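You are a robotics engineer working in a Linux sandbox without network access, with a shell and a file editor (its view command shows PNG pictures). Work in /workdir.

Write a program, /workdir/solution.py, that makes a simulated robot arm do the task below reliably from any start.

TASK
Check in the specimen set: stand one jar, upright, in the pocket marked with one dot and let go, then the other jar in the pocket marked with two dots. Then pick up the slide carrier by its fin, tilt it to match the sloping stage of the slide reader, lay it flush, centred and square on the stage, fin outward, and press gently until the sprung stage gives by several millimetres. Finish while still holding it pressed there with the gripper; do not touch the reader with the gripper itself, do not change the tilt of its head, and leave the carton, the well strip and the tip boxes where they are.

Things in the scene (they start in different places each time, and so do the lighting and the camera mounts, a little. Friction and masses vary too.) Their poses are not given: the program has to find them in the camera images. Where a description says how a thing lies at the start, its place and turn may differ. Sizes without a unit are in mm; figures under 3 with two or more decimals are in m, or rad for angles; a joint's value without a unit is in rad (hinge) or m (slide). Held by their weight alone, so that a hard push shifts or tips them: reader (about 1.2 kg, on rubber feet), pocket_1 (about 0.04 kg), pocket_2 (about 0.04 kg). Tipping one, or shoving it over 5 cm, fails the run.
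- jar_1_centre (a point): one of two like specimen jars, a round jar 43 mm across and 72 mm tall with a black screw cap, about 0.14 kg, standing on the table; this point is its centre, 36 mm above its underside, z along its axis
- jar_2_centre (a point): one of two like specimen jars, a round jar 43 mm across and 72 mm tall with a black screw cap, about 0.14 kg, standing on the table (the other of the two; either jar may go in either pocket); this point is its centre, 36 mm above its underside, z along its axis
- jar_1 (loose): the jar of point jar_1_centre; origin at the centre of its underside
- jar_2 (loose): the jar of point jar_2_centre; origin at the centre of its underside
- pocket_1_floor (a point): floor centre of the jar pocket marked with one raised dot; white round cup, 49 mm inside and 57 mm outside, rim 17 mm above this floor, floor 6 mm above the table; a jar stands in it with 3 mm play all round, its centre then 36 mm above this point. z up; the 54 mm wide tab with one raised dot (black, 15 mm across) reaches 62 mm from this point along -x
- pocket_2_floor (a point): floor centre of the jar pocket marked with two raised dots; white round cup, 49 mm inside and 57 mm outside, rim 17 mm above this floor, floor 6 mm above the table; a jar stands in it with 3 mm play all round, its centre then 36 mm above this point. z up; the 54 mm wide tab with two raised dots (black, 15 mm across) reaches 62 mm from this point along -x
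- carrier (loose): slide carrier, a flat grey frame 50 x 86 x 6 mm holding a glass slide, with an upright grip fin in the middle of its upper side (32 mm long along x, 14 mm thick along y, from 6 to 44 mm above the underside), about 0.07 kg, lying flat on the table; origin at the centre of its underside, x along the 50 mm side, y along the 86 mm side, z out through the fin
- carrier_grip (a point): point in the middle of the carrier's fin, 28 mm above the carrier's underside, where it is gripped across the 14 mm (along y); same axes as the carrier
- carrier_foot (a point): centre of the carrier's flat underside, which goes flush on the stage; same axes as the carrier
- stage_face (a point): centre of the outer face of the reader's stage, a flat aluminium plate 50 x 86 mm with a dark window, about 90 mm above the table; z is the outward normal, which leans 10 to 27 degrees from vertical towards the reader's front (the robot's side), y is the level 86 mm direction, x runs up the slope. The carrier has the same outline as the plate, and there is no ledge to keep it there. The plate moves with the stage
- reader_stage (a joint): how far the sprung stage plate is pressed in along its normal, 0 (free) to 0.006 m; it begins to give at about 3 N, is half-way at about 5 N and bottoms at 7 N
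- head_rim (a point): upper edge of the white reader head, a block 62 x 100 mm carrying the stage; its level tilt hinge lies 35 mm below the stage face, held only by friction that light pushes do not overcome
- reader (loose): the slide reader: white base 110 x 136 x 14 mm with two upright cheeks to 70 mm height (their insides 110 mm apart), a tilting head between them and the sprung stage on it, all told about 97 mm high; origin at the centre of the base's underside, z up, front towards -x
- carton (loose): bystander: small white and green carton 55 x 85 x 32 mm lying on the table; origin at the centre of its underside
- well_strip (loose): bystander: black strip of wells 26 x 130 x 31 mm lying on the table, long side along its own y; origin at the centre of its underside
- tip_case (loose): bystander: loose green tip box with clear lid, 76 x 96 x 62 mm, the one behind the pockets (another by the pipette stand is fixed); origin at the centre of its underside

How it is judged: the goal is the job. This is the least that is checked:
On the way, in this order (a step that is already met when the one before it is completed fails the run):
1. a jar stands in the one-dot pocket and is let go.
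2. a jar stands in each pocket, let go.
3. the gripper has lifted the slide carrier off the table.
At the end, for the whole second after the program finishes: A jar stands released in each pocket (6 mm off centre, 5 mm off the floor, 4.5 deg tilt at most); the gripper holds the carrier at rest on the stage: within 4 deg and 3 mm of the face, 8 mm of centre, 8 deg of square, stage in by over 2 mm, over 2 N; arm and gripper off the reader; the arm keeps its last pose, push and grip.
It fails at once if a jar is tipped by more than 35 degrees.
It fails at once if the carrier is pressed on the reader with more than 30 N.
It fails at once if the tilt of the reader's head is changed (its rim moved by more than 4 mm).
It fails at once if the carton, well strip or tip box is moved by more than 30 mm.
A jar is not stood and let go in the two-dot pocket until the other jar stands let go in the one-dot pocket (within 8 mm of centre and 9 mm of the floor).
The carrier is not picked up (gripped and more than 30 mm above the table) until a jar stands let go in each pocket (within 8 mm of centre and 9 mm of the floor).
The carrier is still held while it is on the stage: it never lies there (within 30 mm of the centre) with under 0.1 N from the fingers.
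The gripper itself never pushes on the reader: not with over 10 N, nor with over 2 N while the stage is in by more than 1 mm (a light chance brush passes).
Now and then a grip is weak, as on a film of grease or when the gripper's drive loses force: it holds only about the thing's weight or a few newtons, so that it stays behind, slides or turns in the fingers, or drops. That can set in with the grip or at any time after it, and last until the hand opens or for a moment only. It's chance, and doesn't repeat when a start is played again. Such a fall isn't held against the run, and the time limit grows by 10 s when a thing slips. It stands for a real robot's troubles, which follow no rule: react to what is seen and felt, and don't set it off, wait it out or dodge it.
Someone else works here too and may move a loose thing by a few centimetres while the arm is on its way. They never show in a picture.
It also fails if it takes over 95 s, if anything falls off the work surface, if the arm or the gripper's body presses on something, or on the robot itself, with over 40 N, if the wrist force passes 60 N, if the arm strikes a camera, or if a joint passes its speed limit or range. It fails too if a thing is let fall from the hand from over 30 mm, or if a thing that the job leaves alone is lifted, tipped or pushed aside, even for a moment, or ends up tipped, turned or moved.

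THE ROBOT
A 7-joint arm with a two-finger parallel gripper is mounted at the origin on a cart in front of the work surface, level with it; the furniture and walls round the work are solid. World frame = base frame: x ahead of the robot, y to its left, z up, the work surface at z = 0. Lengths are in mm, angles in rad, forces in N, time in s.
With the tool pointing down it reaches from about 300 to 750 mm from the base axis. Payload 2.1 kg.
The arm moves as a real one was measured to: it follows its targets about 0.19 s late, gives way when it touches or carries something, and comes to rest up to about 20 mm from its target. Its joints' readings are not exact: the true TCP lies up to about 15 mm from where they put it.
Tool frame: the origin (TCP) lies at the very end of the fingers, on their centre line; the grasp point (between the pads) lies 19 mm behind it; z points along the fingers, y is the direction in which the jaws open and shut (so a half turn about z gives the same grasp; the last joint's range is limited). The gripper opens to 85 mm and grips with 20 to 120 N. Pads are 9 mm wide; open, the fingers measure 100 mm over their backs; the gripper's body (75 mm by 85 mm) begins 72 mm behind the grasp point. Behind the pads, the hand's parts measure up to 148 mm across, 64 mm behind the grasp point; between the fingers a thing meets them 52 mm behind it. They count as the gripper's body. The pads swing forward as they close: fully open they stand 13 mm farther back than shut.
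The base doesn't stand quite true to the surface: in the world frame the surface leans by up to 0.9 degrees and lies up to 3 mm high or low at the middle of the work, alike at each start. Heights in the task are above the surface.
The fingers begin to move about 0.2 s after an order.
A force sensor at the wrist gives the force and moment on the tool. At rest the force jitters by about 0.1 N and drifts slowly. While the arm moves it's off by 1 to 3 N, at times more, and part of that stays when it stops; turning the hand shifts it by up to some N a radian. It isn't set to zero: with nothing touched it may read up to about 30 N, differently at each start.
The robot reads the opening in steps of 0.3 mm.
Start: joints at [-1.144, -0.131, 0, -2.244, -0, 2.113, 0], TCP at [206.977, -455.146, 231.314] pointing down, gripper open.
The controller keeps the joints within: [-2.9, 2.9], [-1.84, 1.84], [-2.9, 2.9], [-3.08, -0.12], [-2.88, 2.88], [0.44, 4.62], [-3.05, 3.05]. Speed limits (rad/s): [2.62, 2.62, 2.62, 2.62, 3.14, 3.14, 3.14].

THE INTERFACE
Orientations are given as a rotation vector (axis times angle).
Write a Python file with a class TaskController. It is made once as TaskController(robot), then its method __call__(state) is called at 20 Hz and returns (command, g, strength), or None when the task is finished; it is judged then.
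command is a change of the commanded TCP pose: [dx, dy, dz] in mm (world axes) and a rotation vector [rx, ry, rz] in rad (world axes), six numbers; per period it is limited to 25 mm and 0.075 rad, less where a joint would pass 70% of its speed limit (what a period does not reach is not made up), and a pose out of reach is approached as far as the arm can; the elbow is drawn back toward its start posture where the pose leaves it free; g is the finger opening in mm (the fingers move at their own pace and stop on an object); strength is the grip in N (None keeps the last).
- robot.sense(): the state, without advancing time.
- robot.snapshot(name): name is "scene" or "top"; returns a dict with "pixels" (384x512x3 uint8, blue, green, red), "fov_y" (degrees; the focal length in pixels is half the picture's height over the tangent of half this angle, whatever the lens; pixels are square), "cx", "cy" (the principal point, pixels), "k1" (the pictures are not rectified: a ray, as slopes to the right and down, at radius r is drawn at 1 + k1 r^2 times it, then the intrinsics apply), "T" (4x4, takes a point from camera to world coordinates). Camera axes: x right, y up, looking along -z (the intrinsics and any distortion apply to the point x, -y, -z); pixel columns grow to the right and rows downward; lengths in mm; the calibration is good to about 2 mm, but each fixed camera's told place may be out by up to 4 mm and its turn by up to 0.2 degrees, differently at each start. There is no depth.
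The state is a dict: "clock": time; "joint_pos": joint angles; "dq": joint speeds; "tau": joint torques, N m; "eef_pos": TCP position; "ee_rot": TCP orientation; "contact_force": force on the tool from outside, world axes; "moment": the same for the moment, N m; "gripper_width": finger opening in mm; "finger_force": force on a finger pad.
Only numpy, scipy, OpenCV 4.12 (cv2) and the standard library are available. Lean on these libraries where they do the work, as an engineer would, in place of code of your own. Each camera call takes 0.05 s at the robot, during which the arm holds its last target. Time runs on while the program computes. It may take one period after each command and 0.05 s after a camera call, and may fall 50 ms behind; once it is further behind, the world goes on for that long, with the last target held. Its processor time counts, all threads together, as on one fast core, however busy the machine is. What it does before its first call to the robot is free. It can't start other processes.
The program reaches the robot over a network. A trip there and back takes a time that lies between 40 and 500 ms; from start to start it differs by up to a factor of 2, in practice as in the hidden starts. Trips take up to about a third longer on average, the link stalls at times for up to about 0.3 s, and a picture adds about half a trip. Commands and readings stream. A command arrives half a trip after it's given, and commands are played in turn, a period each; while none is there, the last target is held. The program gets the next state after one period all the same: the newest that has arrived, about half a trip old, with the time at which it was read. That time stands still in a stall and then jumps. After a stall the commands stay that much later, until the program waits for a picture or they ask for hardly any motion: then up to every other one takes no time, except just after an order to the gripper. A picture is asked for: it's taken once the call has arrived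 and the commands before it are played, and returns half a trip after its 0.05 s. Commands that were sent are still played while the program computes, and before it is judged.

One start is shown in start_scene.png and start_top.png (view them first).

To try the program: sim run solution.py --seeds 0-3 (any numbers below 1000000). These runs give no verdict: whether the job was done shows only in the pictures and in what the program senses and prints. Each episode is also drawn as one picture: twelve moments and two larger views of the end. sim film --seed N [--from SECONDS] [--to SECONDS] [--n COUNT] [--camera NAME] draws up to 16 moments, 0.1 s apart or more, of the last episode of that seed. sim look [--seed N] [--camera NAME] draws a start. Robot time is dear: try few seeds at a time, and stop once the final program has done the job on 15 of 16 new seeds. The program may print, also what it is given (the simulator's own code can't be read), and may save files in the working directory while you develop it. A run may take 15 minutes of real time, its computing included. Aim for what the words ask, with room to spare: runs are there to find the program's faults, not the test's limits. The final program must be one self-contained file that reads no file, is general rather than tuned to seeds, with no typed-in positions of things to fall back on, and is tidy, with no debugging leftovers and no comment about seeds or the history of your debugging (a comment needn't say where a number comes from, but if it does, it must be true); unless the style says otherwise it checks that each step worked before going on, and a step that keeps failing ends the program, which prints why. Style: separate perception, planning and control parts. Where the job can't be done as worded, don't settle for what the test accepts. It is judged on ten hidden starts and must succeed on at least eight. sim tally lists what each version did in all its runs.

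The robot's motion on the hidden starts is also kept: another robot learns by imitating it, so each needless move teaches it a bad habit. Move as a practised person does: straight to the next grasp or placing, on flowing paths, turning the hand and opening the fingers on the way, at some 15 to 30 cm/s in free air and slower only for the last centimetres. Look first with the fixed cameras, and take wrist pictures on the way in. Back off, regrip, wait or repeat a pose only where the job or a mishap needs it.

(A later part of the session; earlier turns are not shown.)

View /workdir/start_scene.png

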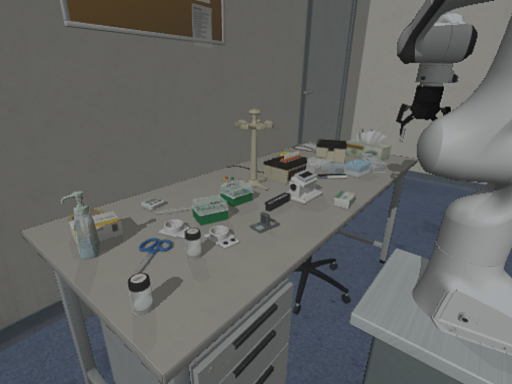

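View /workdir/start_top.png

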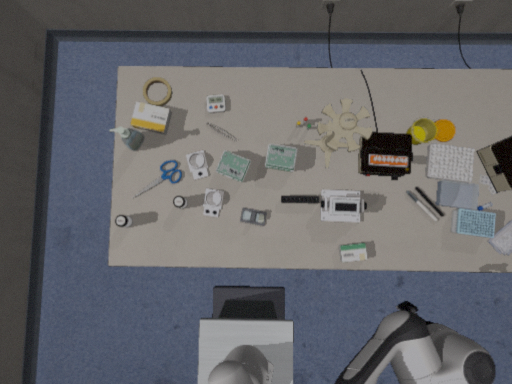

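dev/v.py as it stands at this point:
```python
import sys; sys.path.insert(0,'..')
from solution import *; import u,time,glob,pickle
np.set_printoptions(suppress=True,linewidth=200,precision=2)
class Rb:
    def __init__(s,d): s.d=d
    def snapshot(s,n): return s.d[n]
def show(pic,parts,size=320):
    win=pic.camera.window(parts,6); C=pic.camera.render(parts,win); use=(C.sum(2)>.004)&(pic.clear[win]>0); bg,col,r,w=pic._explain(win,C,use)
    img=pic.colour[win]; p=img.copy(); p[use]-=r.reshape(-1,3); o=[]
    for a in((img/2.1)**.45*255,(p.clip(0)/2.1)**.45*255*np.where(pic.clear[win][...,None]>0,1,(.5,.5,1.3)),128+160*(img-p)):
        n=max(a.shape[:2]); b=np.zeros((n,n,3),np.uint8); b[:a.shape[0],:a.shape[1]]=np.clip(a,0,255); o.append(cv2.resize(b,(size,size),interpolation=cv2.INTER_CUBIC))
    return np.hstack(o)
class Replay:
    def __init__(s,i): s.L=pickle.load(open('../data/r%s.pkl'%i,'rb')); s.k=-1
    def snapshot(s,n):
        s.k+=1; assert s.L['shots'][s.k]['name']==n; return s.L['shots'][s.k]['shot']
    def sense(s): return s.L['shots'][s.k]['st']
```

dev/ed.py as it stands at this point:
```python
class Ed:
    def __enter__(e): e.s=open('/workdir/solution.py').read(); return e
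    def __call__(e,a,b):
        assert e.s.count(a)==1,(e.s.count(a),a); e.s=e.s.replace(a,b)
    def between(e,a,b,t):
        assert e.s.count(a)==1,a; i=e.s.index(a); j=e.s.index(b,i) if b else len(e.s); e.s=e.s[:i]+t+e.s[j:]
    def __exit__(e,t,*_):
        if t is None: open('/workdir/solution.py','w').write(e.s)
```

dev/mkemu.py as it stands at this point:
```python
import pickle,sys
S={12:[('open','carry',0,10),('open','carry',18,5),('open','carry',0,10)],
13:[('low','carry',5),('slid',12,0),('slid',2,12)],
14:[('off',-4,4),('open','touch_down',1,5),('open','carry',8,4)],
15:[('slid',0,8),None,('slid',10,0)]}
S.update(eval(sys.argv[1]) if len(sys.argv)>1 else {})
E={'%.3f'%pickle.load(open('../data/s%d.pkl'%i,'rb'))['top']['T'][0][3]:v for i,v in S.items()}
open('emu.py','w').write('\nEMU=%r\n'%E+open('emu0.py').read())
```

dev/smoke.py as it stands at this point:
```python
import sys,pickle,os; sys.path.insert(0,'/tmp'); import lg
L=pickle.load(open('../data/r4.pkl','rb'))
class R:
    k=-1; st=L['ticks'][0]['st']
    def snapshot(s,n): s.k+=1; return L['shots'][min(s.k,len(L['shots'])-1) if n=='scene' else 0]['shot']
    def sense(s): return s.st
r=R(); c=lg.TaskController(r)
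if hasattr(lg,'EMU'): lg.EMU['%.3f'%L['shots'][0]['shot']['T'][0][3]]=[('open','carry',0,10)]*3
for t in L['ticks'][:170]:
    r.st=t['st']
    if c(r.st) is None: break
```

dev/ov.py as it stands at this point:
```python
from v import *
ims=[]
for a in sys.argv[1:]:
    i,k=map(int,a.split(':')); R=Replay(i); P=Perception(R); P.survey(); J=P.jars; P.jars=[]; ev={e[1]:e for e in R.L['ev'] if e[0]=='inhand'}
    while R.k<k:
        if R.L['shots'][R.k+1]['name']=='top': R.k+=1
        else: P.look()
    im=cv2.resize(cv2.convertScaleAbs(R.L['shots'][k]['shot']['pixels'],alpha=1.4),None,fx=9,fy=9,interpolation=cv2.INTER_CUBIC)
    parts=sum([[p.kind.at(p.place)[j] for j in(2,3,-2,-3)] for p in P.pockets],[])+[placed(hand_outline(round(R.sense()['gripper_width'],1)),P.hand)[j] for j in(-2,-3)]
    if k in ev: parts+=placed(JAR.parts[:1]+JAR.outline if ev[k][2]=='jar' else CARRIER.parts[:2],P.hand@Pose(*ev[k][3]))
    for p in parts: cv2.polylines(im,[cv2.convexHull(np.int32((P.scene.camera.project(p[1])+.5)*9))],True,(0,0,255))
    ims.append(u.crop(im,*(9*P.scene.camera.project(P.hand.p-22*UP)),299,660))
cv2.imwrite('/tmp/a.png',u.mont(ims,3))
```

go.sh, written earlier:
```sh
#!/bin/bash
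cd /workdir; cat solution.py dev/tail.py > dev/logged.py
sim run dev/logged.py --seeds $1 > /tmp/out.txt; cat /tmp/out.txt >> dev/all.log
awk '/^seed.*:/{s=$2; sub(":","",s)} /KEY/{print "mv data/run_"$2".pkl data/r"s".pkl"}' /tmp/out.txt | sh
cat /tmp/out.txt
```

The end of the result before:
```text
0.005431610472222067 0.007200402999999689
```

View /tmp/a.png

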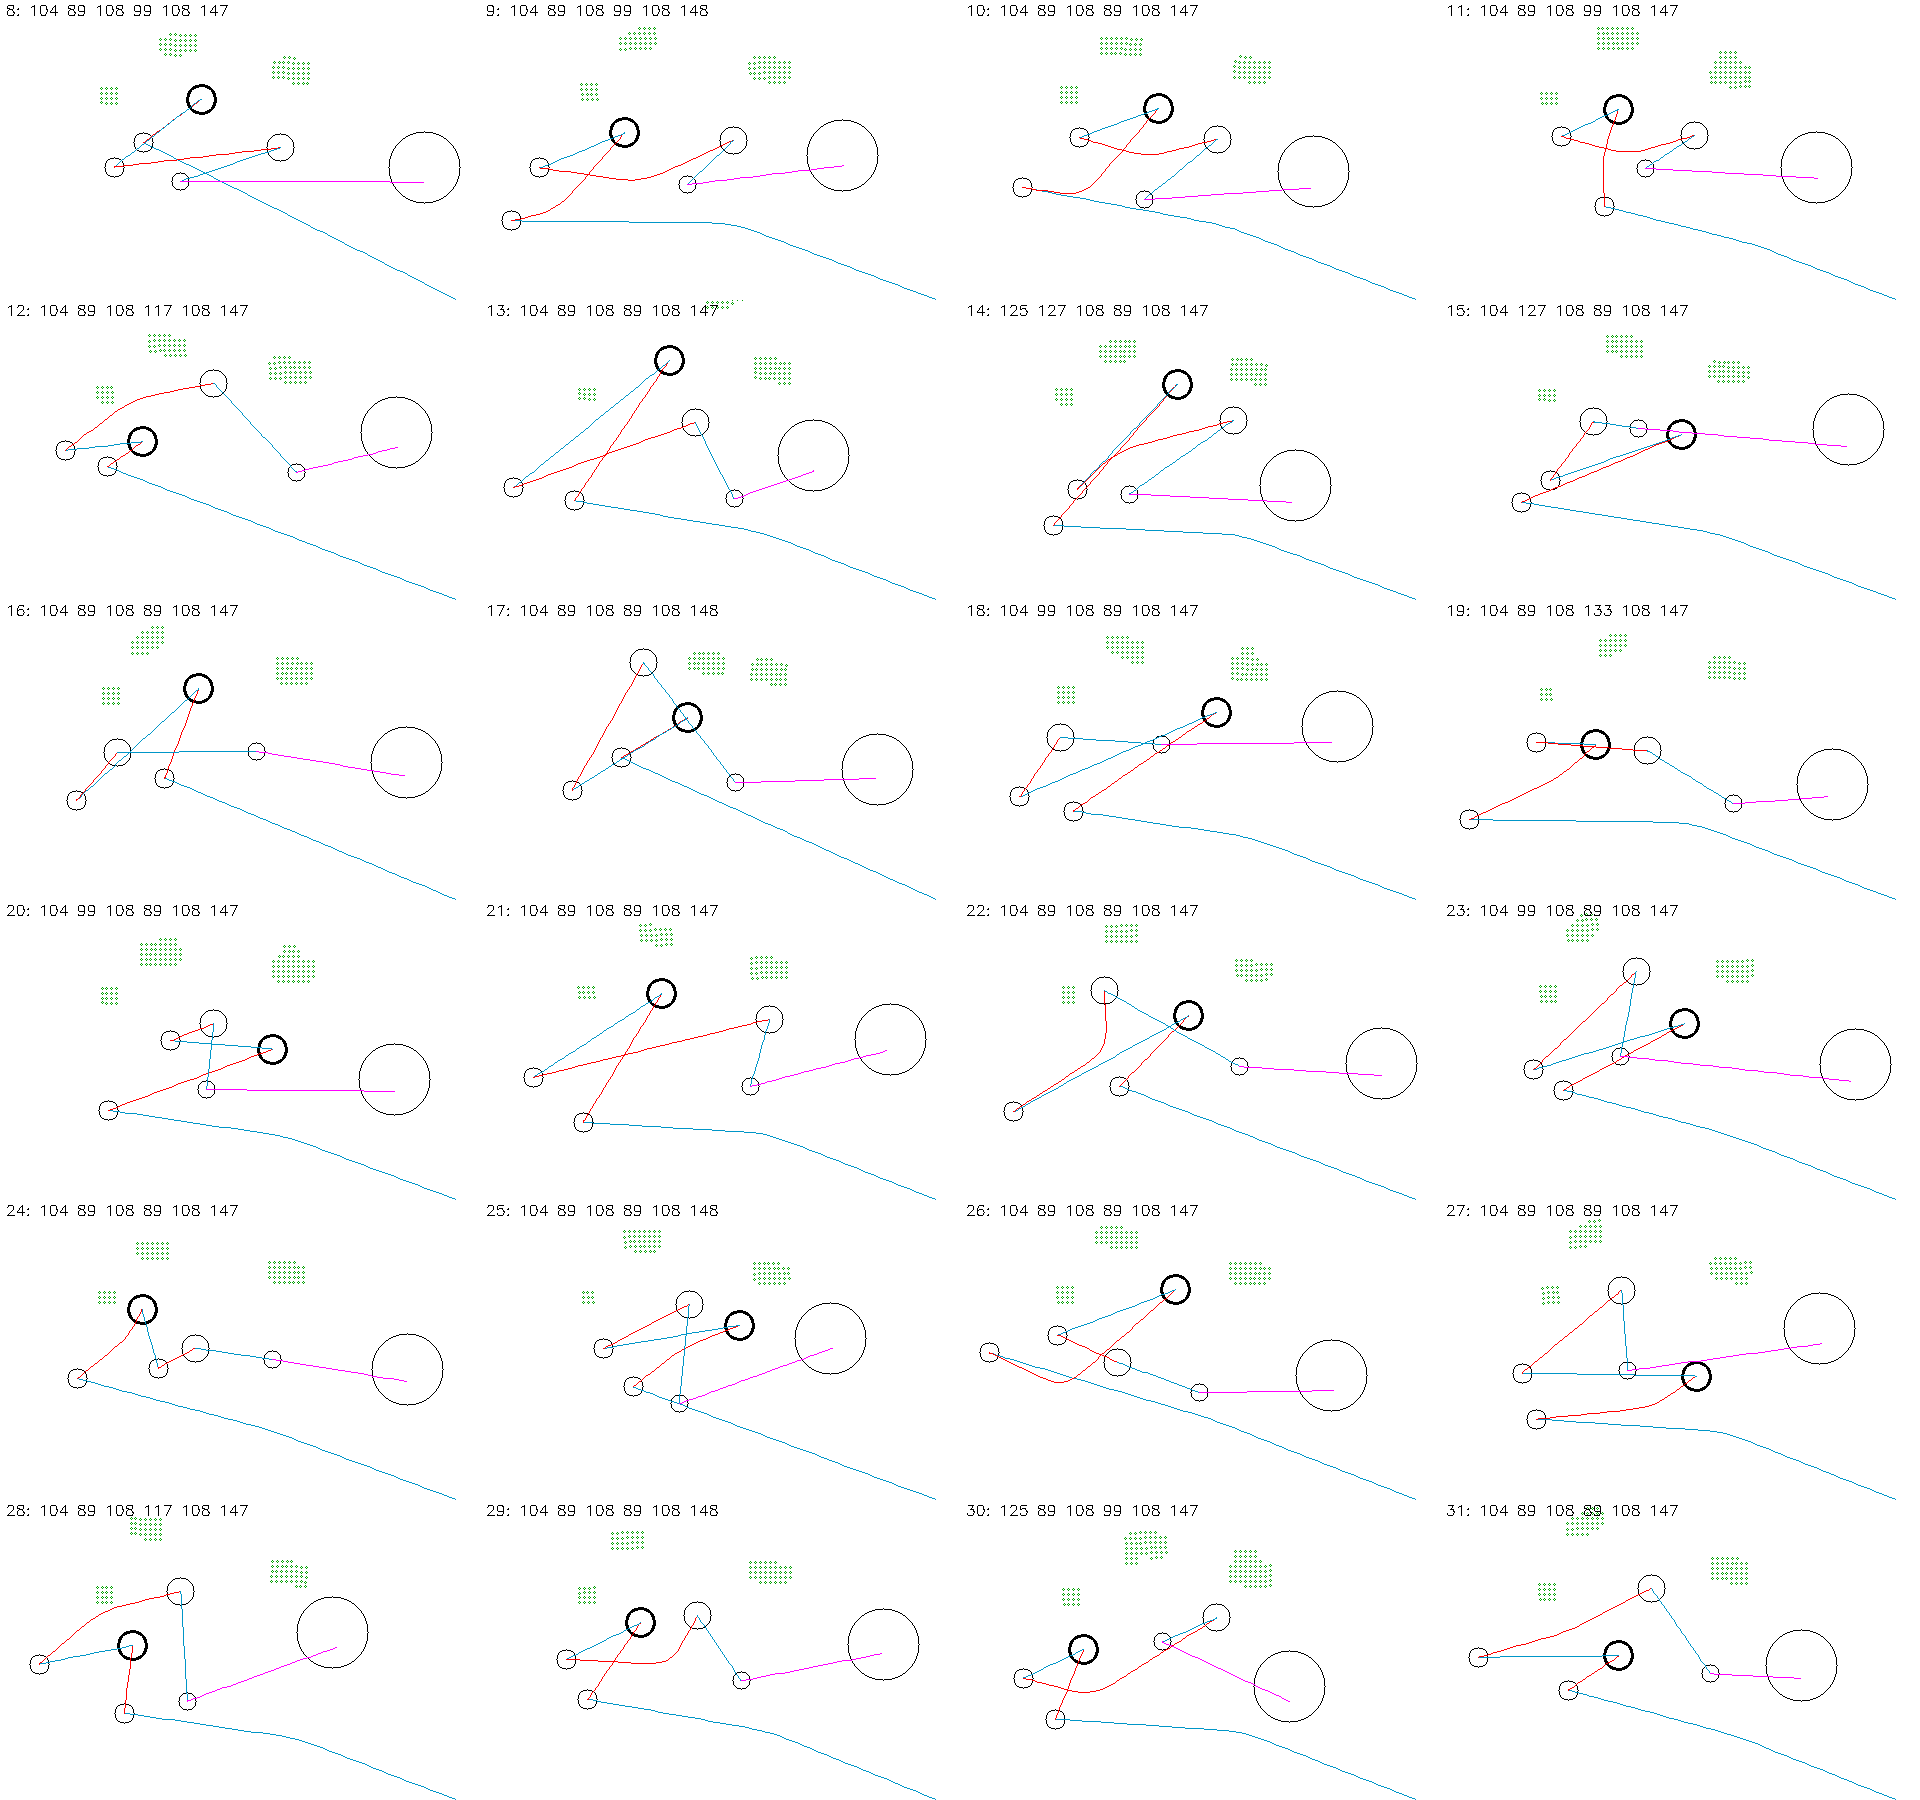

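```bash
cd /workdir/dev; export OMP_NUM_THREADS=1 OPENBLAS_NUM_THREADS=1
python - <<'E'
from v import *
for i in range(0,44,2):
    d=pickle.load(open('../data/s%d.pkl'%i,'rb')); P=Perception(Rb(d)); im=cv2.blur(d['top']['pixels'].astype(np.float32),(5,5))
    px=np.rint(P.top.camera.project(P.tip_boxes)).astype(int); c=im[px[:,1],px[:,0]]; q=c[:,0]/c[:,1]; sc=(P.tip_boxes[:,1]>240)&(P.tip_boxes[:,0]<680)
    print(i,sc.sum(),np.percentile(q[sc],[0,50]) if sc.any() else '',(~sc).sum(),np.percentile(q[~sc],[50,100]))
E
```

```text
0 16 [1.12 1.23] 89 [0.93 0.96]
2 12 [1.14 1.23] 74 [0.93 0.96]
4 12 [1.12 1.21] 78 [0.94 0.98]
6 12 [1.15 1.22] 77 [0.94 0.97]
8 16 [1.09 1.15] 73 [0.96 0.99]
10 16 [1.09 1.17] 75 [0.93 0.95]
12 15 [1.07 1.17] 79 [0.94 0.96]
14 15 [1.08 1.18] 75 [0.92 0.95]
16 16 [1.11 1.21] 74 [0.95 0.97]
18 16 [1.1  1.18] 80 [0.92 0.95]
20 16 [1.1  1.22] 102 [0.93 0.96]
22 12 [1.15 1.2 ] 61 [0.96 0.98]
24 12 [1.1  1.27] 64 [0.94 0.97]
26 16 [1.1  1.22] 79 [0.95 0.97]
28 16 [1.14 1.25] 72 [0.95 0.97]
30 16 [1.13 1.22] 109 [0.95 0.99]
32 16 [1.12 1.27] 80 [0.94 0.99]
34 0  47 [0.94 0.96]
36 16 [1.08 1.16] 71 [0.94 0.96]
38 15 [1.09 1.19] 75 [0.94 0.97]
40 15 [1.07 1.18] 67 [0.95 0.98]
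42 12 [1.11 1.18] 66 [0.95 0.98]
```

```bash
cd /workdir/dev; export OMP_NUM_THREADS=1 OPENBLAS_NUM_THREADS=1
python - <<'E'
from ed import Ed
with Ed() as r:
    r('''        _, green, red = cv2.split(cv2.blur(pixels.astype(np.float32), (5, 5)))
        lids = cv2.morphologyEx(np.uint8(green > 1.06 * red), cv2.MORPH_OPEN, np.ones((9, 9)))
''','''        blue, green, red = cv2.split(cv2.blur(pixels.astype(np.float32), (5, 5)))
        greenish = np.uint8((green > 1.06 * red) & (blue < 1.04 * green))
        lids = cv2.morphologyEx(greenish, cv2.MORPH_OPEN, np.ones((9, 9)))
''')
E
python mkemu.py "{16:[('low','carry',5),('open','carry',8,8),('slid',8,0)],17:[('open','touch_down',0,10),('off',4,-3),('slid',2,10)],18:[('open','carry',12,8),None,('open','carry',20,5)]}"; cat ../solution.py tail.py emu.py > /tmp/lg.py
python smoke.py | grep -A12 Traceback || ./go.sh 16-18 dev/emu.py | grep -v -E "close_in 0.[01]|drawn|KEY| hand \[|same"
```

```text
seed 16: ran (30.92 s, 0.98 s of it while the program computed)
  peaks (forces smoothed over 0.04 s; joint_speed as a share of its limit): {'wrist_N': 14.03, 'joint_speed': 0.35}; upsets: ['jar_1 was moved 20 mm at 3.9 s']
  printed:
      4.2   again jar True [436.3 336.8] MOVED [19.4 -3.8] [0.] score 0.89 view 1.00 cpu 0.02
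      6.2   grip True 0.64s w 38.5 ff 51.2 [0.6 0.5 0.9]
      6.5 EMULATE ('low', 'carry', 5)
      7.2   close_in 0.29s [-2.7 -0.6  0.1] [-0.  -0.1  0.1]
    Trying again: the grip lost its force.
      8.5   again jar True [464.3 158. ] d [1.4 0.8] [0.] score 0.83 view 1.00 cpu 0.01
     10.8   grip True 0.65s w 38.9 ff 50.9 [-0.5  0.2  0.7]
     14.2   touch 1.65s True [1.4 0.  0.2] F [-0.5  0.2  3.9]
     18.8   grip True 0.65s w 38.5 ff 52.9 [0.6 0.1 1.6]
     19.3 EMULATE ('open', 'carry', 8, 8)
    Trying again: the load slipped from the fingers.
     21.3   again jar False [436.3 336. ] d [0. 0.] [0.] score 0.14 view 1.00 cpu 0.00
    Trying again: the jar is nowhere to be seen standing.
     25.4   again jar False [436.4 336.2] d [0. 0.] [0.] score 0.07 view 1.00 cpu 0.00
    Trying again: the jar is nowhere to be seen standing.
     26.7   again jar False [436.6 336.3] d [0. 0.] [0.] score 0.07 view 1.00 cpu 0.00
    Trying again: the jar is nowhere to be seen standing.
     27.9   again jar False [436.7 336.4] d [0. 0.] [0.] score 0.07 view 1.00 cpu 0.00
    Giving up: the jar is nowhere to be seen standing.
seed 17: ran (30.69 s, 0.72 s of it while the program computed)
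  peaks (forces smoothed over 0.04 s; joint_speed as a share of its limit): {'wrist_N': 7.01, 'joint_speed': 0.37}
  printed:
      6.7   grip True 0.80s w 38.9 ff 52.3 [0.5 1.  0.9]
      8.3 EMULATE ('open', 'touch_down', 0, 10)
      9.3   touch 1.02s True [-0.5  0.1 31.3] F [-1.6 -2.9  5.3]
    Trying again: the jar came down on the pocket's rim.
     10.5   inhand [-0.2  0.  35.5] ('SLIP', array([ 0.,  0., 25.]), 0.0)  cpu 0.00
     12.6   touch 2.07s True [0.5 0.3 2.2] F [-2.5  0.2 10.9]
     17.1   grip True 0.65s w 38.9 ff 51.2 [ 0.7 -0.9  0.4]
     20.5   touch 1.32s True [ 0.5 -0.5 17.5] F [-1.1 -0.1  6.1]
    Trying again: the jar came down on the pocket's rim.
     22.5   touch 1.33s True [-0.4 -0.3 17.9] F [-1.4  0.2  5.1]
    Trying again: the jar came down on the pocket's rim.
     24.3   touch 1.19s True [-0.4 -1.1 17.6] F [-1.6 -0.   5.3]
    Trying again: the jar came down on the pocket's rim.
     26.2   touch 1.27s True [ 0.3 -1.4 17.7] F [-0.2 -0.3  2.7]
    Trying again: the jar came down on the pocket's rim.
     28.6   touch 1.74s True [ 0.3 -0.7 17.6] F [-2.3  0.4  8.4]
    Giving up: the jar came down on the pocket's rim.
seed 18: ran (17.73 s, 1.24 s of it while the program computed)
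  peaks (forces smoothed over 0.04 s; joint_speed as a share of its limit): {'wrist_N': 6.61, 'joint_speed': 0.25}; upsets: ['jar_1 was moved 35 mm at 4.4 s']
  printed:
      4.5   again jar True [454.6 391.7] MOVED [30.3 16.6] [0.] score 0.91 view 1.00 cpu 0.01
      6.6   grip True 0.59s w 39.2 ff 50.4 [ 0.4  0.1 -4.1]
      7.3 EMULATE ('open', 'carry', 12, 8)
    Trying again: the load slipped from the fingers.
      8.8   KF REJECT [ 4.8 -7.6 -4.7  0.   0.   0. ]
      8.8   again jar False [394.3 264.5] d [0. 0.] [0.] score 0.21 view 1.00 cpu 0.01
    Trying again: the jar is nowhere to be seen standing.
     12.6   again jar False [394.3 264.4] d [0. 0.] [0.] score 0.21 view 1.00 cpu 0.01
    Trying again: the jar is nowhere to be seen standing.
     13.8   again jar False [394.3 264.7] d [0. 0.] [0.] score 0.21 view 1.00 cpu 0.01
    Trying again: the jar is nowhere to be seen standing.
     14.9   again jar False [394.3 265.1] d [0. 0.] [0.] score 0.22 view 1.00 cpu 0.01
    Giving up: the jar is nowhere to be seen standing.
3 run
```

```bash
cd /workdir; sim film --seed 16 --from 19.5 --to 20.3 --n 8 --camera scene; sim film --seed 18 --from 7.5 --to 8.3 --n 8 --camera scene; cd dev; export OMP_NUM_THREADS=1 OPENBLAS_NUM_THREADS=1
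python - <<'E'
from v import *
f=sorted(glob.glob('../pics/part_*_16.png')+glob.glob('../pics/part_*_18.png')); o=[]
for n in f:
    im=cv2.imread(n)
    for k in range(8): o.append(cv2.resize(im[(k//4)*225:,(k%4)*300:][90:210,70:190],None,fx=3,fy=3,interpolation=cv2.INTER_CUBIC))
cv2.imwrite('/tmp/b.png',u.mont(o,4))
L=pickle.load(open('../data/r17.pkl','rb')); T=L['ticks']
for a,b in zip(T,T[1:]):
    if 'touch_down' in a['ph'] and 'touch' not in b['ph']: print(a['t'],b['true'][0])
print([(k,s['st']['clock']) for k,s in enumerate(L['shots'])],L['places'])
E
python ov.py 17:6 17:7 17:8 17:9 17:10 17:4
```

View /tmp/b.png

View /tmp/a.png

```text
picture: /workdir/pics/part_1_16.png
picture: /workdir/pics/part_2_18.png
9.266700000000007 [587.21  66.84  72.87]
12.591700000000024 [589.61  68.19  68.65]
20.475000000000012 [706.03 154.75  59.44]
22.458300000000012 [707.97 155.71  59.74]
24.291700000000013 [704.9  154.55  59.38]
26.216700000000014 [705.35 151.33  59.44]
28.608300000000018 [708.24 152.27  59.33]
[(0, 0.225), (1, 0.5333), (2, 4.85), (3, 8.7583), (4, 10.8917), (5, 15.4417), (6, 19.5167), (7, 21.5083), (8, 23.4917), (9, 25.3167), (10, 27.2417)] [array([586.25,  66.95,   0.16,   0.32]), array([700.73, 159.05,  -0.15,   0.32])]
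```

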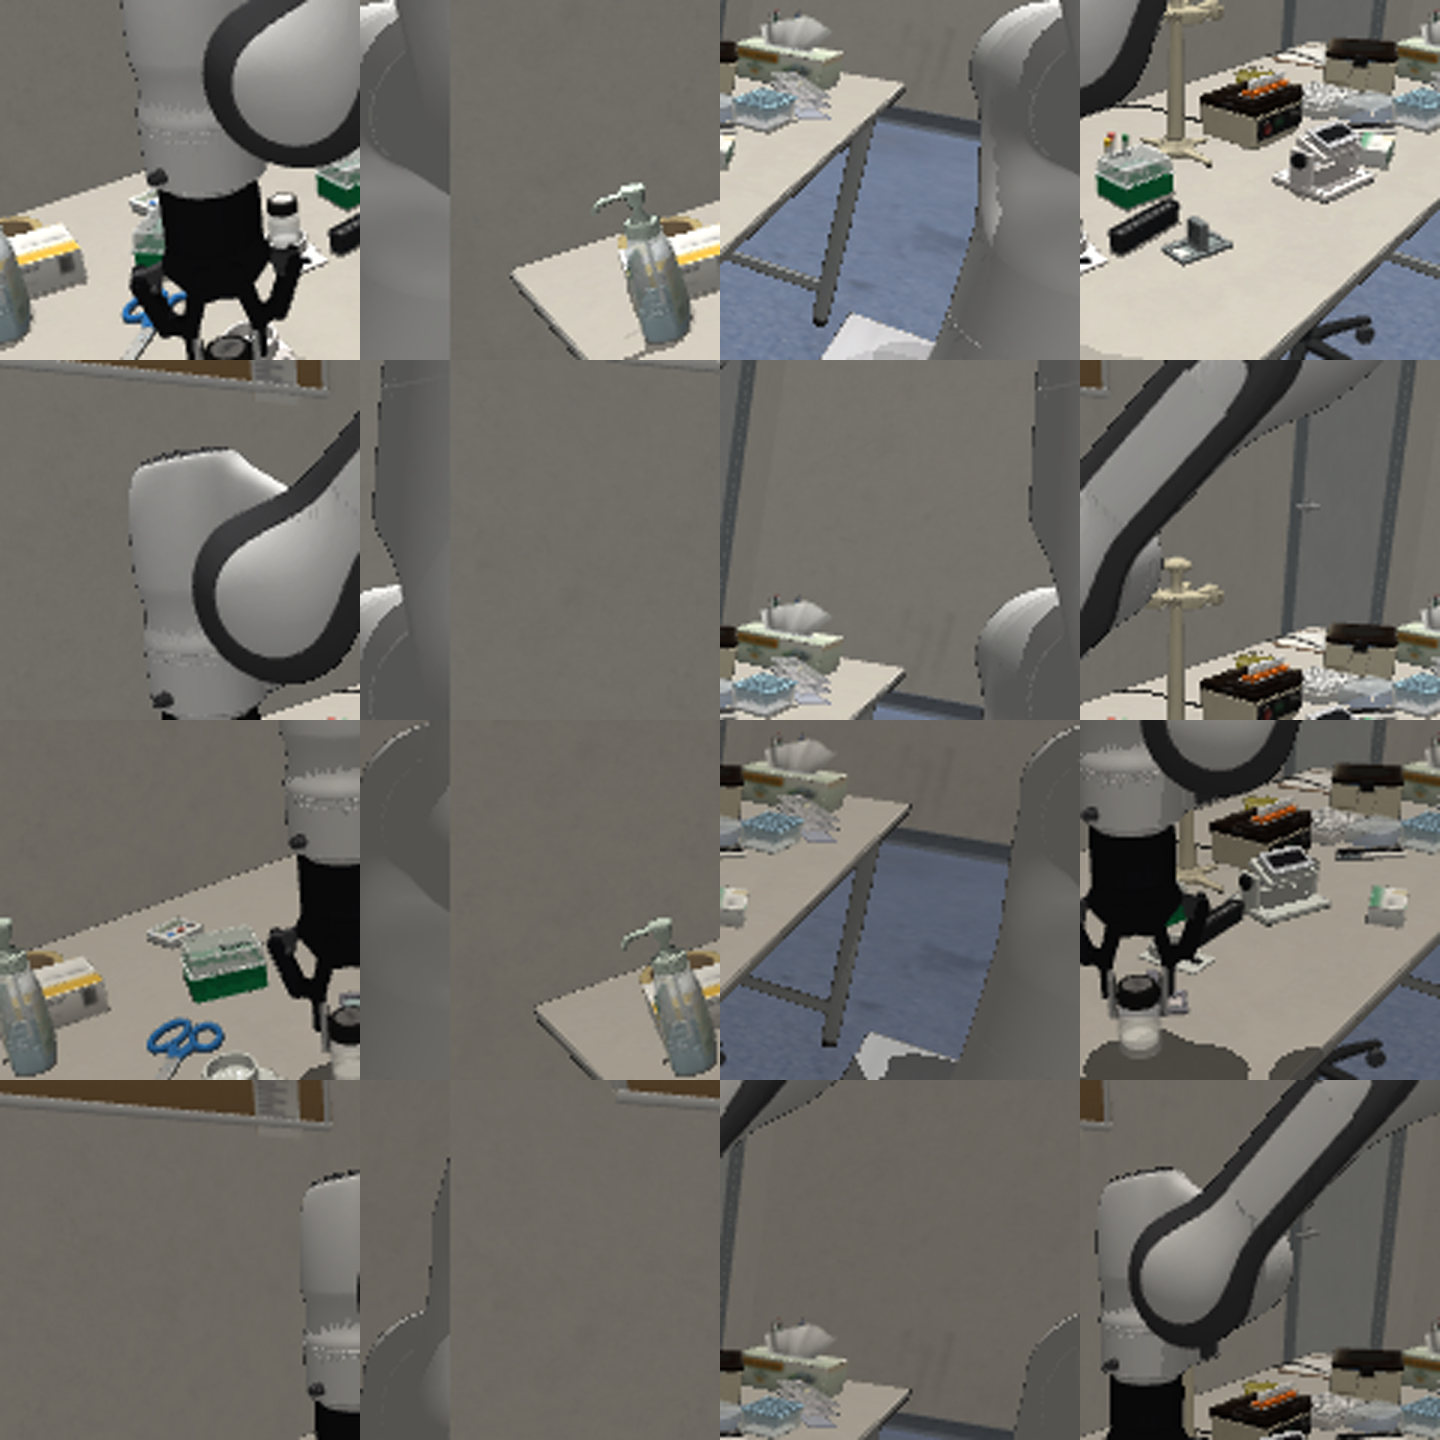

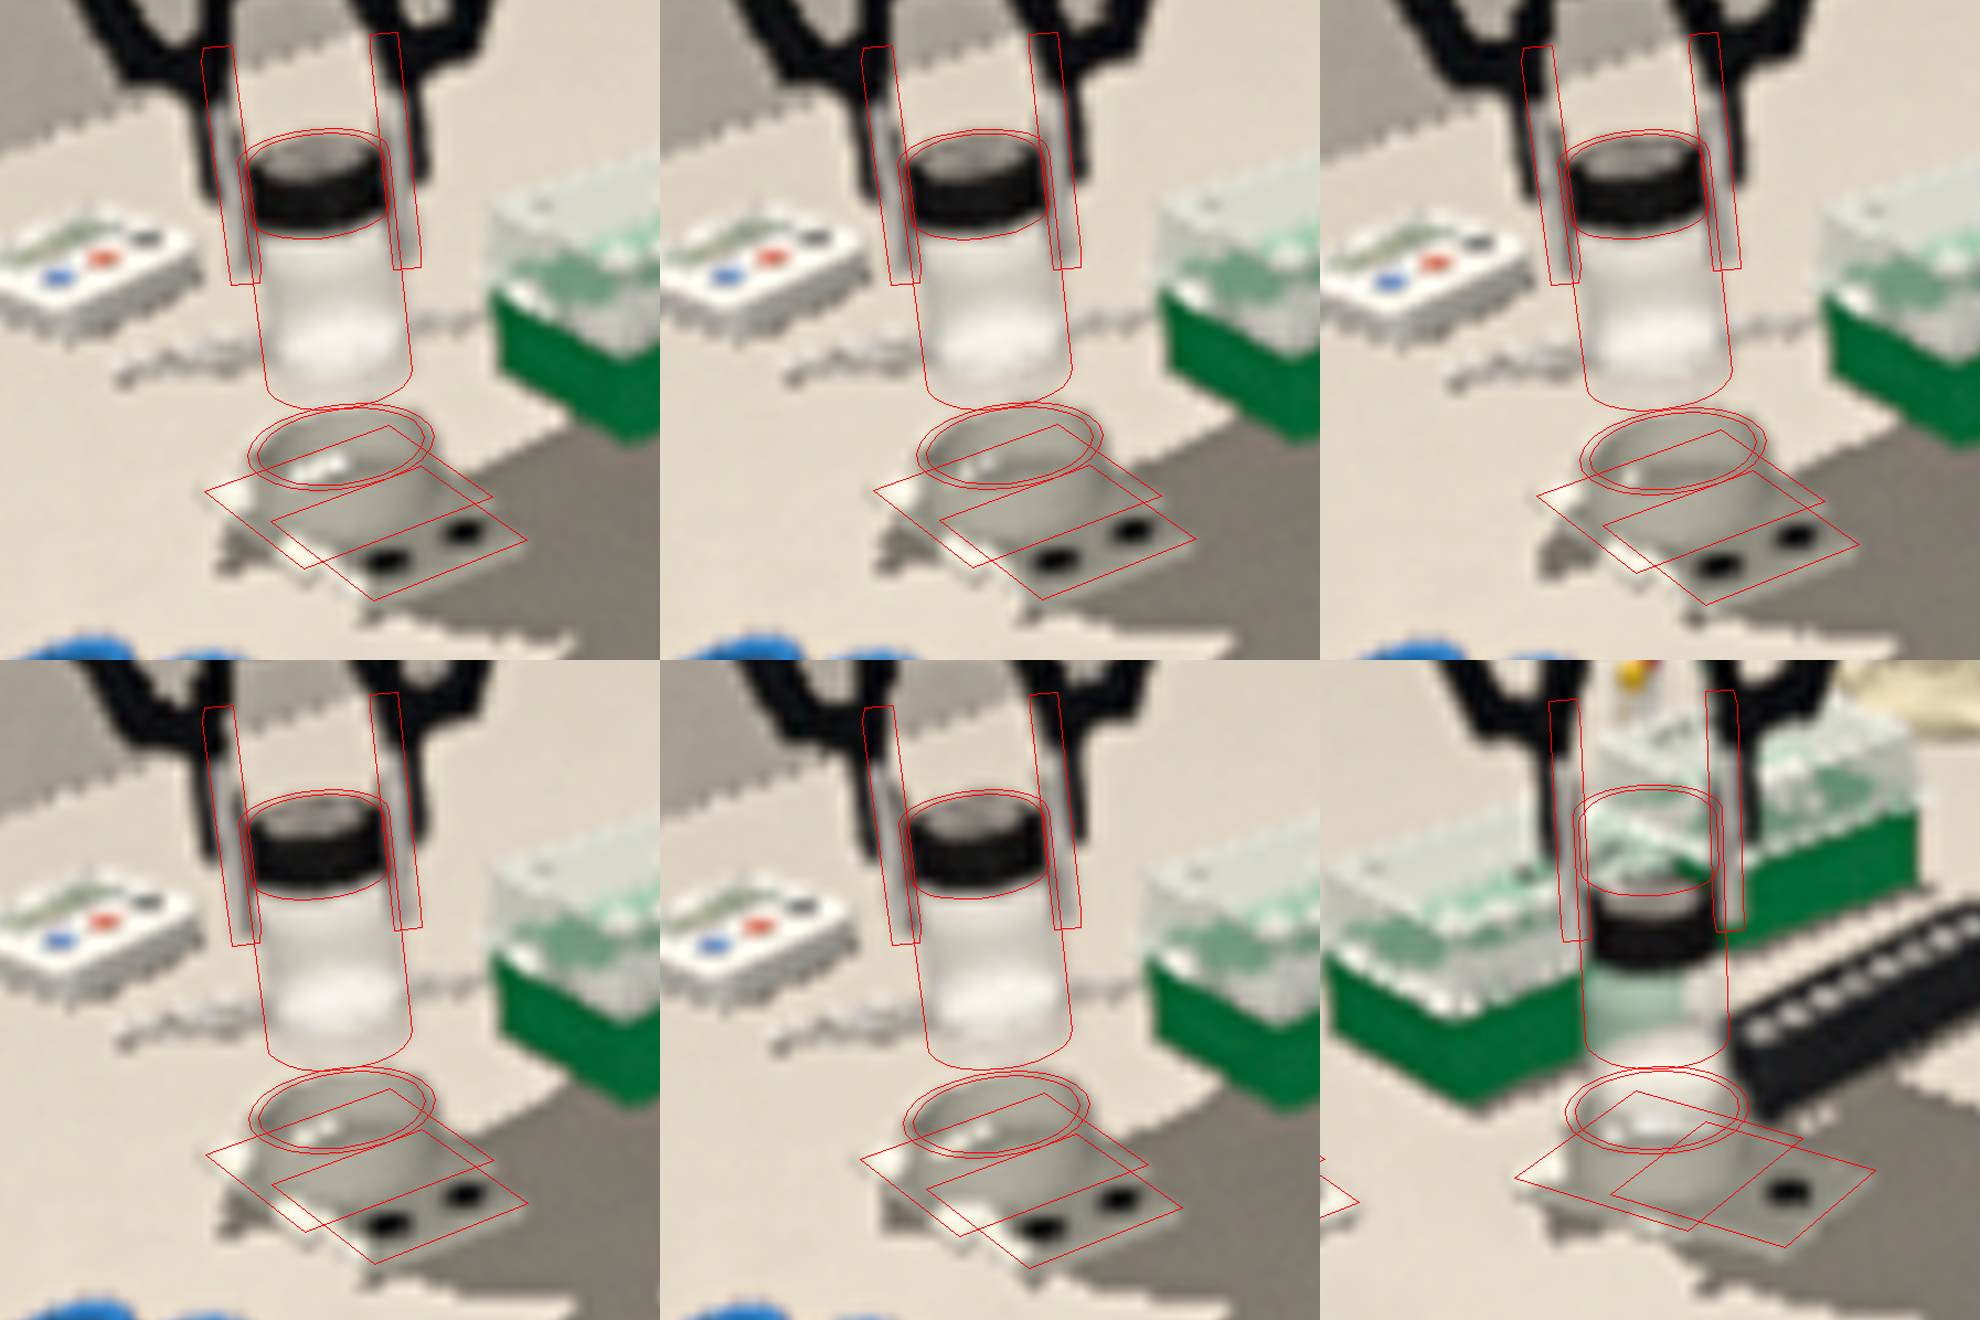

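View /workdir/pics/part_2_18.png

View /workdir/pics/part_1_16.png

```bash
cd /workdir/dev; export OMP_NUM_THREADS=1 OPENBLAS_NUM_THREADS=1
cat > t9.py <<'E'
from v import *
np.set_printoptions(precision=1)
for i in eval(sys.argv[1]):
  L=pickle.load(open('../data/r%d.pkl'%i,'rb')); T=L['ticks']; W=np.array([np.r_[t['st']['contact_force'],t['st']['moment']] for t in T])
  for k,(a,b) in enumerate(zip(T,T[1:])):
    if 'jar/touch_down' in a['ph'] and 'recover' in b['ph'] and b['true'][0][2]<63:
        print(i,'%.1f'%a['t'],'off',min((b['true'][0][:2]-p[:2] for p in L.get('places',[np.zeros(2)])),key=np.linalg.norm))
        tare=np.median(W[k-4:k],axis=0); o=[]
        for j in range(k-1,k+14):
            P=Pose(*T[j]['true']); w=W[j]-tare; m=1000*w[3:]+np.cross(-226.4*P.R[:,2],w[:3]); o.append([*w[:3],-m[1],m[0],-m[1]/max(w[2],2),m[0]/max(w[2],2)])
        for r,n in zip(np.array(o).T,'Fx Fy Fz mx my cx cy'.split()): print('   ',n,' '.join('%6.1f'%v for v in r))
E
python t9.py 5,14,17
```

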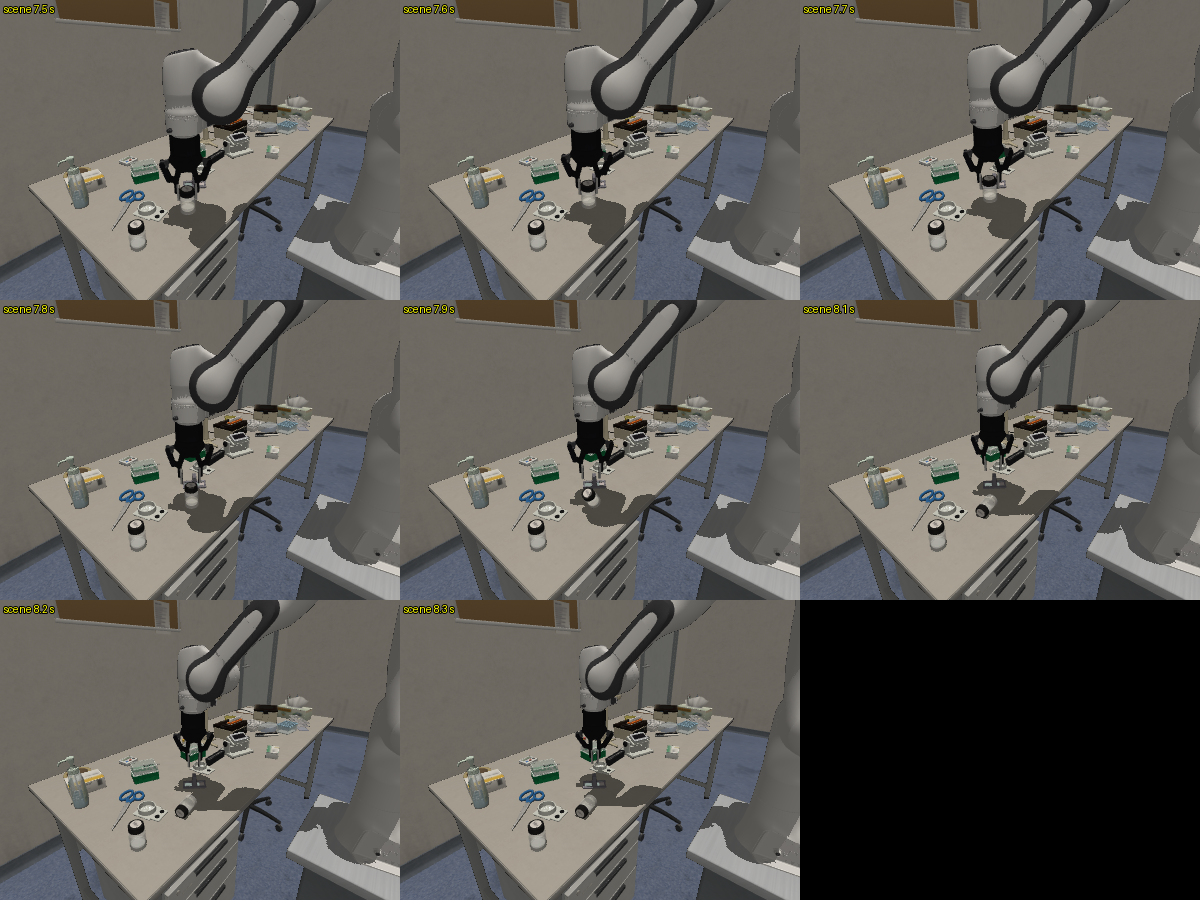

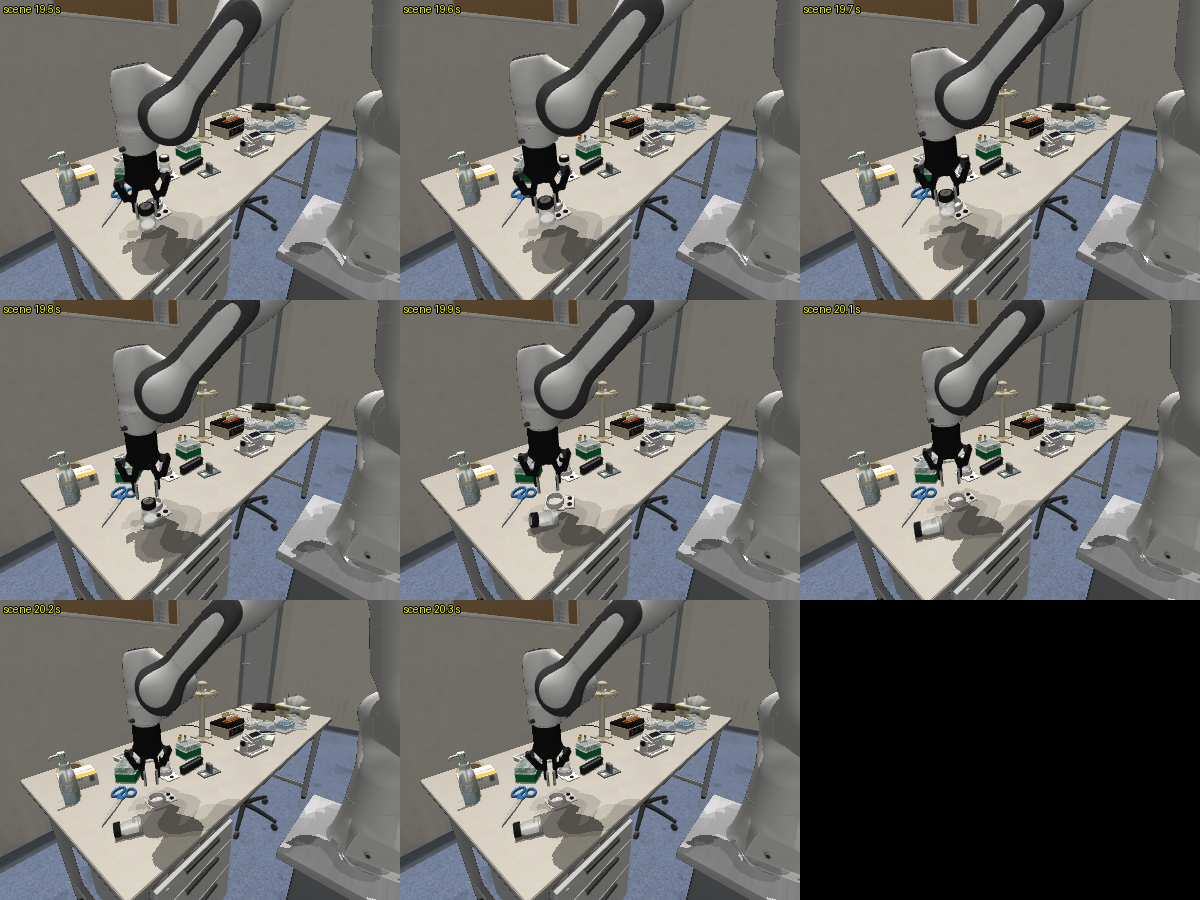

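```text
5 10.5 off [542.7  -2.7]
    Fx   -0.3    0.2   -4.1   -2.0   -2.2   -2.1   -2.1   -2.2   -2.3   -2.6   -2.5   -2.4   -1.0    0.6    0.5
    Fy    0.8    0.3    0.8    0.2    0.2    0.1    0.0    0.0    0.2   -0.0    0.1    0.2   -0.3    0.0   -0.0
    Fz    0.1   -0.1   13.8    8.8    8.7    8.2    9.3    9.6    9.5    9.9    9.8    9.8    4.6    0.8   -0.3
    mx   60.6  -52.6 -244.8 -162.2 -170.6 -138.1 -195.5 -211.3 -154.6 -120.3 -135.8 -158.8  -56.6  -91.8 -105.0
    my -147.5  -56.6 -251.6  -68.9 -153.7 -122.9 -132.7 -110.9 -110.8  -75.1 -107.8 -123.9 -105.2  -36.9   -2.9
    cx   30.3  -26.3  -17.8  -18.5  -19.7  -16.8  -20.9  -21.9  -16.2  -12.1  -13.9  -16.2  -12.2  -45.9  -52.5
    cy  -73.7  -28.3  -18.3   -7.9  -17.7  -14.9  -14.2  -11.5  -11.6   -7.6  -11.0  -12.7  -22.7  -18.4   -1.5
14 10.6 off [-4.5  5.2]
    Fx    0.2   -0.1   -1.7   -0.7   -1.3   -1.2   -1.4   -1.3   -1.1   -1.5   -1.6   -1.6   -1.6   -0.9    0.0
    Fy    0.1   -0.2   -1.3   -0.3   -0.1   -0.2   -0.2   -0.2   -0.2   -0.3   -0.1   -0.2   -0.3    0.1    0.3
    Fz    0.6    0.9   11.9    5.5    5.5    6.2    7.8    8.6    8.1    8.7    8.8    8.5    8.4    4.4    0.9
    mx  -34.7   40.4 -423.0 -156.0  -82.1 -144.9 -183.0 -177.1 -205.3 -238.6 -187.9 -179.2 -162.6  -85.4  -17.0
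    my  -14.4   32.3 -116.1   23.9   -1.4   -8.5  -36.1    7.2  -49.1   -3.4    8.9    1.9   18.8  -19.4  -42.5
    cx  -17.4   20.2  -35.5  -28.4  -14.9  -23.2  -23.6  -20.6  -25.5  -27.5  -21.4  -21.0  -19.3  -19.3   -8.5
    cy   -7.2   16.1   -9.7    4.4   -0.2   -1.4   -4.6    0.8   -6.1   -0.4    1.0    0.2    2.2   -4.4  -21.2
17 20.5 off [ 5.3 -4.3]
    Fx   -0.2   -0.1   -2.7   -1.4   -1.1   -1.5   -1.7   -1.4   -1.3   -0.3   -0.0   -0.5   -0.2    0.6    0.3
    Fy   -0.0   -0.0    0.0   -0.2   -0.2   -0.0   -0.1   -0.2    0.0    0.0    0.0   -0.3    0.1   -0.3   -1.4
    Fz    0.5    0.5   11.2    6.8    5.4    6.7    7.5    8.2    7.5    0.1   -0.3   -1.0   -0.7   -0.4    0.2
    mx   40.7   24.8  -95.9  -53.1    8.1  -13.6    0.4  -89.2   18.9   89.2    8.5   89.8   24.6 -144.8  -72.7
    my   10.3    5.2  -74.0   17.5  -68.8 -102.6 -139.1 -164.6 -156.3  -41.2    1.6   24.9  -10.8   44.8  347.9
    cx   20.3   12.4   -8.6   -7.8    1.5   -2.0    0.1  -10.8    2.5   44.6    4.2   44.9   12.3  -72.4  -36.4
    cy    5.2    2.6   -6.6    2.6  -12.8  -15.3  -18.5  -20.0  -20.9  -20.6    0.8   12.4   -5.4   22.4  173.9
17 22.5 off [ 7.2 -3.3]
    Fx   -0.2    0.3   -2.1   -0.3   -0.4   -0.7   -1.0   -1.2   -0.5    0.2   -0.4   -0.1    0.6    0.1   -0.4
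    Fy   -0.1   -0.0   -0.1   -0.1   -0.1    0.0   -0.0   -0.0    0.1    0.2   -0.1   -0.3    0.1    0.2    0.6
    Fz    0.9    1.1    9.1    6.1    5.5    6.4    7.4    8.1    6.5    0.3   -0.4   -0.8   -0.6   -0.4   -0.2
    mx   38.7  -64.2  -31.7 -110.9 -166.4 -157.3 -143.0 -154.7  -81.4  -13.0   68.8  -22.1 -170.6  -43.7   77.2
    my   27.7    6.9  183.2    8.1  -96.9  -68.2  -71.8  -84.8  -72.0  -62.7   32.2   62.7    5.2  -35.0 -126.7
    cx   19.4  -32.1   -3.5  -18.3  -30.4  -24.8  -19.3  -19.1  -12.6   -6.5   34.4  -11.0  -85.3  -21.8   38.6
    cy   13.9    3.5   20.1    1.3  -17.7  -10.7   -9.7  -10.5  -11.1  -31.4   16.1   31.3    2.6  -17.5  -63.3
17 24.3 off [ 4.2 -4.5]
    Fx   -0.2    0.1   -3.5   -0.9   -1.2   -1.6   -2.0   -1.7   -0.5    0.6    0.0    0.0    0.0   -0.4   -0.2
    Fy   -0.5    0.1    1.0   -0.1    0.2    0.2    0.4    0.3    0.3    0.4    1.0    0.4    0.0    1.0    0.3
    Fz    0.0   -0.4   10.9    5.7    5.0    5.7    7.3    8.0    4.5    0.3   -0.2   -0.2   -0.5    0.0    0.5
    mx   55.9  -27.5   75.3   27.7   35.9   42.3   16.4  -18.7   76.4  -81.5   -4.5  -39.5  -18.0   89.4   47.6
    my  108.8  -19.1  -73.2  -26.0 -161.1 -123.7 -152.5 -159.2 -163.4  -77.4 -228.4 -106.0   -5.2 -236.1  -66.9
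    cx   28.0  -13.8    6.9    4.9    7.2    7.5    2.3   -2.3   17.0  -40.7   -2.2  -19.7   -9.0   44.7   23.8
    cy   54.4   -9.6   -6.7   -4.6  -32.2  -21.8  -20.9  -19.8  -36.4  -38.7 -114.2  -53.0   -2.6 -118.1  -33.4
17 26.2 off [ 4.6 -7.7]
    Fx   -0.0    0.5   -1.0   -1.1   -1.1   -1.4   -1.6   -1.8   -0.7    0.0   -0.1   -0.2   -0.5   -0.0   -0.5
    Fy    0.1    0.1   -0.0    0.3    0.2    0.1    0.3    0.2    0.2    0.4    0.4    0.5    0.4    0.8    1.1
    Fz    0.1   -0.4    5.6    4.5    4.8    6.3    7.4    7.1    5.3   -0.1   -0.7   -0.6   -0.7   -0.5    0.4
    mx    3.3 -114.9   13.9   -0.9  -27.7  -40.2  -45.5    9.6  -15.9    2.1   35.9   37.8   79.0  -15.5   94.5
    my  -31.5  -12.8 -199.8 -162.0 -108.4 -135.4 -205.5 -189.7 -135.7  -95.6  -75.2 -109.5  -99.1 -195.6 -246.1
    cx    1.7  -57.4    2.5   -0.2   -5.8   -6.4   -6.2    1.4   -3.0    1.0   17.9   18.9   39.5   -7.7   47.2
    cy  -15.8   -6.4  -35.5  -35.9  -22.6  -21.6  -27.8  -26.9  -25.4  -47.8  -37.6  -54.8  -49.6  -97.8 -123.1
```

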